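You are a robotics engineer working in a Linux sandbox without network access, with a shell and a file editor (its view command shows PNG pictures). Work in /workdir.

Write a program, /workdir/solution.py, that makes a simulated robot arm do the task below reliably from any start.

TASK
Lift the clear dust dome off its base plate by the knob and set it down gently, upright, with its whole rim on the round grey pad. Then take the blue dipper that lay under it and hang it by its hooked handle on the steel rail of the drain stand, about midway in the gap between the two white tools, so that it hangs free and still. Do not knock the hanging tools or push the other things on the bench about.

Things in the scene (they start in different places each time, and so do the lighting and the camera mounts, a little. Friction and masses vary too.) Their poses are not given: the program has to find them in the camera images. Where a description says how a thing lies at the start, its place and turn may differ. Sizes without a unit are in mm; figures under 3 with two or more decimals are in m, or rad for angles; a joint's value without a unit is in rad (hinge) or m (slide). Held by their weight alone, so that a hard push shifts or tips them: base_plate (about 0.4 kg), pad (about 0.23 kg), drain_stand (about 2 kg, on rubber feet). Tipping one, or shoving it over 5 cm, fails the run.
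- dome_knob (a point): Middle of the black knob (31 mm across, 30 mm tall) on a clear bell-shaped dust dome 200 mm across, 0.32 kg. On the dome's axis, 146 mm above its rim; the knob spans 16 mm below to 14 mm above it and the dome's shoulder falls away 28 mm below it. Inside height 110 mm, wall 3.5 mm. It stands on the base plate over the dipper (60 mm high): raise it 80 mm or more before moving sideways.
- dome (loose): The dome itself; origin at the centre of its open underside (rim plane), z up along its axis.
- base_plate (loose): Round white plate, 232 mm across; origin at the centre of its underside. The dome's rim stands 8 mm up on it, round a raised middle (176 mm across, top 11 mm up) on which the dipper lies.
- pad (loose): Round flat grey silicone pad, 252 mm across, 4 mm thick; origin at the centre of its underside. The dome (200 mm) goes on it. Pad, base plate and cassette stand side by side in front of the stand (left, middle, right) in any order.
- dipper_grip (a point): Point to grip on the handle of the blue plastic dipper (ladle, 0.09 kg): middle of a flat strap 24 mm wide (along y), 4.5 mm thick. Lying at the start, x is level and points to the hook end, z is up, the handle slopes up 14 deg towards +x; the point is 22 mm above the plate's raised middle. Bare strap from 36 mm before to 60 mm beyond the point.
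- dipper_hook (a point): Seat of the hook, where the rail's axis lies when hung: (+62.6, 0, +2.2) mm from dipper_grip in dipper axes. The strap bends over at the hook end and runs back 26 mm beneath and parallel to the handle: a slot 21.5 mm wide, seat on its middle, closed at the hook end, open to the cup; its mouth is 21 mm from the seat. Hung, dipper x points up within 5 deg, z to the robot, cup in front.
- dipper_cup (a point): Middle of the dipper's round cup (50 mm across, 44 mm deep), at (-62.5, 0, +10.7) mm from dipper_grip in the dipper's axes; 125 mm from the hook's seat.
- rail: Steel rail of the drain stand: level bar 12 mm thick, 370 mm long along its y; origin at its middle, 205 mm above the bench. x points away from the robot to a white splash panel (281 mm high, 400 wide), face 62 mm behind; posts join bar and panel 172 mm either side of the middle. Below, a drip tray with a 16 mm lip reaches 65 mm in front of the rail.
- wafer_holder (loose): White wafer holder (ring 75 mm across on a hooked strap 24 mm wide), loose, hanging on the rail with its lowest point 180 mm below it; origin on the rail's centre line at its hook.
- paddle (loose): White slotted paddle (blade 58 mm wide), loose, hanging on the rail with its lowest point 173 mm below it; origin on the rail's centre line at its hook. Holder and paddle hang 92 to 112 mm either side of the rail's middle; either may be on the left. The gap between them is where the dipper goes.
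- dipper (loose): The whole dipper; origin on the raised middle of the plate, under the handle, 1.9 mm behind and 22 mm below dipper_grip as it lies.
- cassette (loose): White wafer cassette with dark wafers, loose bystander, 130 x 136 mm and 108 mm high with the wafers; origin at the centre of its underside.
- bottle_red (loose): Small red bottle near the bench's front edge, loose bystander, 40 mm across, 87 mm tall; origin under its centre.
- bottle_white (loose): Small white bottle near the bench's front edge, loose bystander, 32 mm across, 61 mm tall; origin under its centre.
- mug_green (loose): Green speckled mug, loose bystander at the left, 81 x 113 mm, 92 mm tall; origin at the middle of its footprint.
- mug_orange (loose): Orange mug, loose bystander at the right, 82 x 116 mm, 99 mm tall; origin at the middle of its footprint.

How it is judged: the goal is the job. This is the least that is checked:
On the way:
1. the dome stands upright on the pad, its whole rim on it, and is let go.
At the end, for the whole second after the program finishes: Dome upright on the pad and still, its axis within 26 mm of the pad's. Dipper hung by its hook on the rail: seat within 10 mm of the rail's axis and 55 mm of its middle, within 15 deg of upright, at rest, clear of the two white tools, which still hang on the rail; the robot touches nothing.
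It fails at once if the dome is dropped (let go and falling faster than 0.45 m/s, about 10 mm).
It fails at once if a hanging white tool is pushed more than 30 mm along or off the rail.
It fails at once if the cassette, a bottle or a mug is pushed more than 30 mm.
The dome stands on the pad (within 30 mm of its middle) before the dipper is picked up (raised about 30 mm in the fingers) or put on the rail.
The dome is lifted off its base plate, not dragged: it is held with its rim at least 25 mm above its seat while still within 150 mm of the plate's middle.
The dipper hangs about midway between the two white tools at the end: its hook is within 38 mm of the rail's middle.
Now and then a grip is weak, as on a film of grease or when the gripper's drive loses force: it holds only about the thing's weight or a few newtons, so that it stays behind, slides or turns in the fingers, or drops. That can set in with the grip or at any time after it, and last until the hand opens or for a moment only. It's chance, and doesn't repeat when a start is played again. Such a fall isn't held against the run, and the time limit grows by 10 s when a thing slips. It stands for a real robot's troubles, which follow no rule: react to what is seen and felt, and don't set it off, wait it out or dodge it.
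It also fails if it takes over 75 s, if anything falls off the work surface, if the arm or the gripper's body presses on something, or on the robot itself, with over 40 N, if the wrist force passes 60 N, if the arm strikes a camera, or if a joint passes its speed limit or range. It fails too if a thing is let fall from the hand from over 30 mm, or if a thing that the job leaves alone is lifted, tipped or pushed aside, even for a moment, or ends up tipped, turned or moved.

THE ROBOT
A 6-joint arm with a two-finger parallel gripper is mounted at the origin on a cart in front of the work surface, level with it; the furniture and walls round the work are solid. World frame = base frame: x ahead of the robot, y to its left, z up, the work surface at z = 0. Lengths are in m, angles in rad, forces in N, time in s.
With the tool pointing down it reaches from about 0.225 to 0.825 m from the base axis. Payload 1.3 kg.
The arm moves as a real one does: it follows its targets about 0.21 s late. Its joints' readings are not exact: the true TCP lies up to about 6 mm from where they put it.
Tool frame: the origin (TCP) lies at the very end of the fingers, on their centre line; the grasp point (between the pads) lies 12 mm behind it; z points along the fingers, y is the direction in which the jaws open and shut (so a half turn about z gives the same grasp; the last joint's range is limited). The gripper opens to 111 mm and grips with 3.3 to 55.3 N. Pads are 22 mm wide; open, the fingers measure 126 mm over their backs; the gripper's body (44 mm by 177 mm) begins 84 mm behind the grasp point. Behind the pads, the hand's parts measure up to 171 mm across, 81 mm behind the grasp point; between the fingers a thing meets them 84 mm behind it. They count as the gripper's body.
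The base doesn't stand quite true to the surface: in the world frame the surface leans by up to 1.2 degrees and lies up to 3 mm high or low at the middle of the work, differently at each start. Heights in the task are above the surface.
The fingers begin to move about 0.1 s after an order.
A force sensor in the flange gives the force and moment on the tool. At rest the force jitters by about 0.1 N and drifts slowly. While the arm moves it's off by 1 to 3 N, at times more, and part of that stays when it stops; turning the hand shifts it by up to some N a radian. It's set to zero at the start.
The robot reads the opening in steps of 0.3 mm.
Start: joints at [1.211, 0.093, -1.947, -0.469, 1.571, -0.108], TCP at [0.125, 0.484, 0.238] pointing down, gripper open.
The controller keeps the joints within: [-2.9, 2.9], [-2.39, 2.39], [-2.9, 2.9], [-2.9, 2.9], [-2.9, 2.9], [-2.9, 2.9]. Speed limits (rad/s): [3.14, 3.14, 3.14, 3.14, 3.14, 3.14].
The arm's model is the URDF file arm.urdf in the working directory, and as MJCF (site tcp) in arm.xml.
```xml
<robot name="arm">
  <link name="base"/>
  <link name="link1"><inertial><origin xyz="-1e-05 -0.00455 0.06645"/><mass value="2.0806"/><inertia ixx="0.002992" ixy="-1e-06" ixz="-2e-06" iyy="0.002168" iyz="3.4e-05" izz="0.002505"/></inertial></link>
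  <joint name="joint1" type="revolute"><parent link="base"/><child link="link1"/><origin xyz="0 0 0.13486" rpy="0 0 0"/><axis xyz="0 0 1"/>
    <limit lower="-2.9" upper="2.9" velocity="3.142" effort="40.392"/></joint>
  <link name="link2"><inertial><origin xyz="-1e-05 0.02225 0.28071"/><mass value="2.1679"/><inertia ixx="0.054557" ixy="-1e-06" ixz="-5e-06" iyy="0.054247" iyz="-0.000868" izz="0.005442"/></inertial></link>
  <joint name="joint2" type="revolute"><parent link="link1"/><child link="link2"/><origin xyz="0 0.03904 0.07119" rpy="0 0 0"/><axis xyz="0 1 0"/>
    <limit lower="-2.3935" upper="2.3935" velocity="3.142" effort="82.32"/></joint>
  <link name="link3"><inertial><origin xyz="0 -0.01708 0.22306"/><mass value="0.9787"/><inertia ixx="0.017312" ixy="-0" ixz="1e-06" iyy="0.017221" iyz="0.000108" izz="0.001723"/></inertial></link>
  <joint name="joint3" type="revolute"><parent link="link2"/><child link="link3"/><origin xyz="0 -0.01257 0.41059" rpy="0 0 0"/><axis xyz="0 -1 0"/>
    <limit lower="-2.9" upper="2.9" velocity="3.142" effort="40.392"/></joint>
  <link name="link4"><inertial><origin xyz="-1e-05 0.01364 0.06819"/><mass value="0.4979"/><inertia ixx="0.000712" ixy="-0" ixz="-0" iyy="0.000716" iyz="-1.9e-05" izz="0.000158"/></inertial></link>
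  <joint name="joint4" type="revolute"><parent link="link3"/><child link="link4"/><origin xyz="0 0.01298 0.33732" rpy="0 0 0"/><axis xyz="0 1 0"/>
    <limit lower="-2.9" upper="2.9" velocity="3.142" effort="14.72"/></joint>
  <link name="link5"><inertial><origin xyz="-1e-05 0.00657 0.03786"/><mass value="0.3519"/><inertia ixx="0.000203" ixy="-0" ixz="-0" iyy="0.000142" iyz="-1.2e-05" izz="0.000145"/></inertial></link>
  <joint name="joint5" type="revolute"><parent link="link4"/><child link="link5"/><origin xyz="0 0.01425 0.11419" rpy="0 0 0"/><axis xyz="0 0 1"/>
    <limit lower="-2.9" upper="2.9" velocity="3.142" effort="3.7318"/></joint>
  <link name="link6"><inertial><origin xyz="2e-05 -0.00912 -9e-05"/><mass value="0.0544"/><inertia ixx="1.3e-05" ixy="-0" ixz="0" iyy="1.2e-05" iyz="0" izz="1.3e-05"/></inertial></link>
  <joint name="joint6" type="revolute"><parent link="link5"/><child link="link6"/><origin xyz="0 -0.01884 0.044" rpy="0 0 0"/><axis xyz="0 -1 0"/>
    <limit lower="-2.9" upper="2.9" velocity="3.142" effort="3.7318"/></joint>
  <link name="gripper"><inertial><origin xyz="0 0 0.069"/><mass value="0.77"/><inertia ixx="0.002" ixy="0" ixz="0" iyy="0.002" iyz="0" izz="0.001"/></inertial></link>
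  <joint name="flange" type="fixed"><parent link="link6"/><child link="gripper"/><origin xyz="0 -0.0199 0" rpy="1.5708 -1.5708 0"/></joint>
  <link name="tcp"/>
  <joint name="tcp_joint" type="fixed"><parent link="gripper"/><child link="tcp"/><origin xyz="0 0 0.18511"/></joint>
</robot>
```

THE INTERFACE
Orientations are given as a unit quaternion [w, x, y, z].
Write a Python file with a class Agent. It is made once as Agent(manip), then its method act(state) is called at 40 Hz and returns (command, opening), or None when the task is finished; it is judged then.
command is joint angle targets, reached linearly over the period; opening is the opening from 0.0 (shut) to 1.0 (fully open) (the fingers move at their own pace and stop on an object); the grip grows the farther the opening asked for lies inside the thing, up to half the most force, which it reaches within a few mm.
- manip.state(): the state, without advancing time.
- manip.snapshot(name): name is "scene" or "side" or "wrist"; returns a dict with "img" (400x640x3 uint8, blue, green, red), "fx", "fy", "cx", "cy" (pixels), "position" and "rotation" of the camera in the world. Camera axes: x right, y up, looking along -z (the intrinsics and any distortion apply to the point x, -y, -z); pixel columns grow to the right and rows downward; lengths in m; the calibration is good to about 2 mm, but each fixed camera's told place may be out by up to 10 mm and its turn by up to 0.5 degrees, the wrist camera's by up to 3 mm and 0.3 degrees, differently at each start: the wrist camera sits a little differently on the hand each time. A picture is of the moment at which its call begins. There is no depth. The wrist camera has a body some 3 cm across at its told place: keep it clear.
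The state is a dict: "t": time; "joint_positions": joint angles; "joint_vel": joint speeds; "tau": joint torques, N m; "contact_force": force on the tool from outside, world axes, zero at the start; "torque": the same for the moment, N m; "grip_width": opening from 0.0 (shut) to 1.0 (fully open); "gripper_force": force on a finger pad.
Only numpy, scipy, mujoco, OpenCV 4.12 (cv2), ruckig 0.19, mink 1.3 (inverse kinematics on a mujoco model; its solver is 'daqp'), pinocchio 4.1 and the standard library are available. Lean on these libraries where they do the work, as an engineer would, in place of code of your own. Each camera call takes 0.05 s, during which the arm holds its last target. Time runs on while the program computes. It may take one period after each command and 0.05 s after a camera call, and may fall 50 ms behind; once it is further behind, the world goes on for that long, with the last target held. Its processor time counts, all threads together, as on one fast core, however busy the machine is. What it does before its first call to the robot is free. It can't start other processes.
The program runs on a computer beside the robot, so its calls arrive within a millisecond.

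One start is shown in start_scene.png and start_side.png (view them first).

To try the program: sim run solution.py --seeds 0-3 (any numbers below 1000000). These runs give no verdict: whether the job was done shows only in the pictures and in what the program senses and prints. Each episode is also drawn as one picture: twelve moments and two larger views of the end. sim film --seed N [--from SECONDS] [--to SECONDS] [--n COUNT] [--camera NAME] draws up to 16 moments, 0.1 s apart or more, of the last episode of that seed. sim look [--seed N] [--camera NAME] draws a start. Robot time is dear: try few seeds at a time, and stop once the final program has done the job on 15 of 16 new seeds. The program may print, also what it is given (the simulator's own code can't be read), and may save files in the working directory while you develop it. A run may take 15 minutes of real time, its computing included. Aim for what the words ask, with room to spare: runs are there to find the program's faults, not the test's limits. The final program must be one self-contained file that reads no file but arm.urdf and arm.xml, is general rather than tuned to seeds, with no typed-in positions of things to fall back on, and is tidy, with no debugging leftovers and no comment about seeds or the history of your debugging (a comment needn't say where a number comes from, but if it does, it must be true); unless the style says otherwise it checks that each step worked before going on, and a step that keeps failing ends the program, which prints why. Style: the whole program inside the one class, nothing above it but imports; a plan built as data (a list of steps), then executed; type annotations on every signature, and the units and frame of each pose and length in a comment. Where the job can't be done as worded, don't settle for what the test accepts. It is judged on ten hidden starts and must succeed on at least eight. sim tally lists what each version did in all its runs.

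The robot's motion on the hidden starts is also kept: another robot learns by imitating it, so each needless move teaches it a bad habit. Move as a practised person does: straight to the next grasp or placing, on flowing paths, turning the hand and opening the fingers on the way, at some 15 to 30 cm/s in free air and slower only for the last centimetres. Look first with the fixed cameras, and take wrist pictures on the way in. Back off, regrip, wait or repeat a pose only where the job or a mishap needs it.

View /workdir/start_scene.png

View /workdir/start_side.png

```bash
cd /workdir; ls -la; cat arm.xml; sim --help; nproc; python3 --version
```

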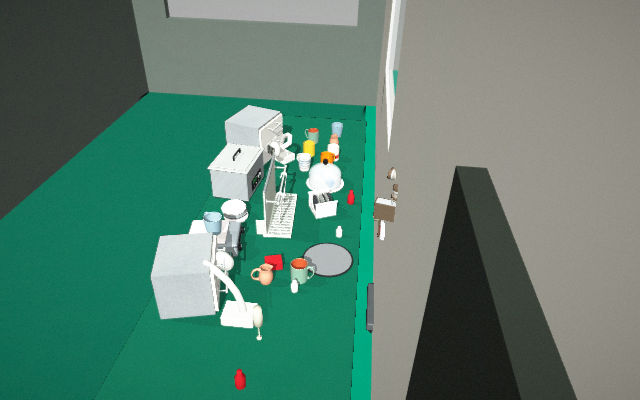

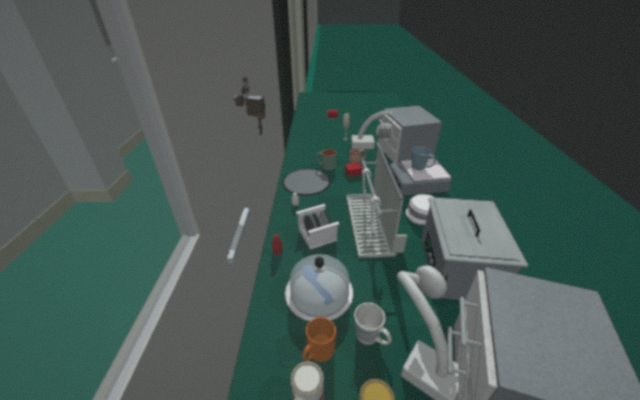

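```text
total 768
drwxr-xr-x  3 agent agent   4096 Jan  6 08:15 .
drwxr-xr-x 23 root  root    4096 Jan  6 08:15 ..
-rw-r--r--  1 agent agent   3042 Jan  1  1970 arm.urdf
-rw-r--r--  1 agent agent   2086 Jan  1  1970 arm.xml
drwxr-xr-x  2 agent agent   4096 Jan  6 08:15 pics
-rw-r--r--  1 agent agent 385305 Jan  1  1970 start_scene.png
-rw-r--r--  1 agent agent 375537 Jan  1  1970 start_side.png
<mujoco model="arm">
  <compiler angle="radian" eulerseq="XYZ"/>
  <worldbody>
    <body name="link1" pos="0 0 0.13486" euler="0 0 0">
      <joint name="joint1" axis="0 0 1" range="-2.9 2.9" armature="0.194"/>
      <inertial pos="-1e-05 -0.00455 0.06645" mass="2.0806" fullinertia="0.002992 0.002168 0.002505 -1e-06 -2e-06 3.4e-05"/>
      <body name="link2" pos="0 0.03904 0.07119" euler="0 0 0">
        <joint name="joint2" axis="0 1 0" range="-2.3935 2.3935" armature="0.366"/>
        <inertial pos="-1e-05 0.02225 0.28071" mass="2.1679" fullinertia="0.054557 0.054247 0.005442 -1e-06 -5e-06 -0.000868"/>
        <body name="link3" pos="0 -0.01257 0.41059" euler="0 0 0">
          <joint name="joint3" axis="0 -1 0" range="-2.9 2.9" armature="0.109"/>
          <inertial pos="0 -0.01708 0.22306" mass="0.9787" fullinertia="0.017312 0.017221 0.001723 -0 1e-06 0.000108"/>
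          <body name="link4" pos="0 0.01298 0.33732" euler="0 0 0">
            <joint name="joint4" axis="0 1 0" range="-2.9 2.9" armature="0.0262"/>
            <inertial pos="-1e-05 0.01364 0.06819" mass="0.4979" fullinertia="0.000712 0.000716 0.000158 -0 -0 -1.9e-05"/>
            <body name="link5" pos="0 0.01425 0.11419" euler="0 0 0">
              <joint name="joint5" axis="0 0 1" range="-2.9 2.9" armature="0.00687"/>
              <inertial pos="-1e-05 0.00657 0.03786" mass="0.3519" fullinertia="0.000203 0.000142 0.000145 -0 -0 -1.2e-05"/>
              <body name="link6" pos="0 -0.01884 0.044" euler="0 0 0">
                <joint name="joint6" axis="0 -1 0" range="-2.9 2.9" armature="0.00334"/>
                <inertial pos="2e-05 -0.00912 -9e-05" mass="0.0544" fullinertia="1.3e-05 1.2e-05 1.3e-05 -0 0 0"/>
                <body name="gripper" pos="0 -0.0199 0" euler="1.5708 -1.5708 0">
                  <inertial pos="0 0 0.069" mass="0.77" diaginertia="0.002 0.002 0.001"/>
                  <site name="tcp" pos="0 0 0.18511"/>
                </body>
              </body>
            </body>
          </body>
        </body>
      </body>
    </body>
  </worldbody>
</mujoco>usage: sim [-h] {run,look,film,tally} ...

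positional arguments:
  {run,look,film,tally}

options:
  -h, --help            show this help message and exit
4
Python 3.13.15
```

```bash
cd /workdir; for c in run look film tally; do sim $c --help; done; ls pics; sim tally
```

```bash
cd /workdir; sim look --seed 0; sim look --seed 0 --camera wrist; ls pics
```

```text
usage: sim run [-h] [--seeds SEEDS] [--film] program

positional arguments:
  program

options:
  -h, --help     show this help message and exit
  --seeds SEEDS
  --film
usage: sim look [-h] [--seed SEED] [--camera CAMERA]

options:
  -h, --help       show this help message and exit
  --seed SEED
  --camera CAMERA
usage: sim film [-h] [--seed SEED] [--from START] [--to STOP] [--n N]
                [--camera CAMERA]

options:
  -h, --help       show this help message and exit
  --seed SEED
  --from START
  --to STOP
  --n N
  --camera CAMERA
usage: sim tally [-h] [program]

positional arguments:
  program

options:
  -h, --help  show this help message and exit
no runs yet
```

```text
picture: /workdir/pics/look_1.png
picture: /workdir/pics/look_2.png
look_1.png
look_2.png
```

View /workdir/pics/look_1.png

View /workdir/pics/look_2.png

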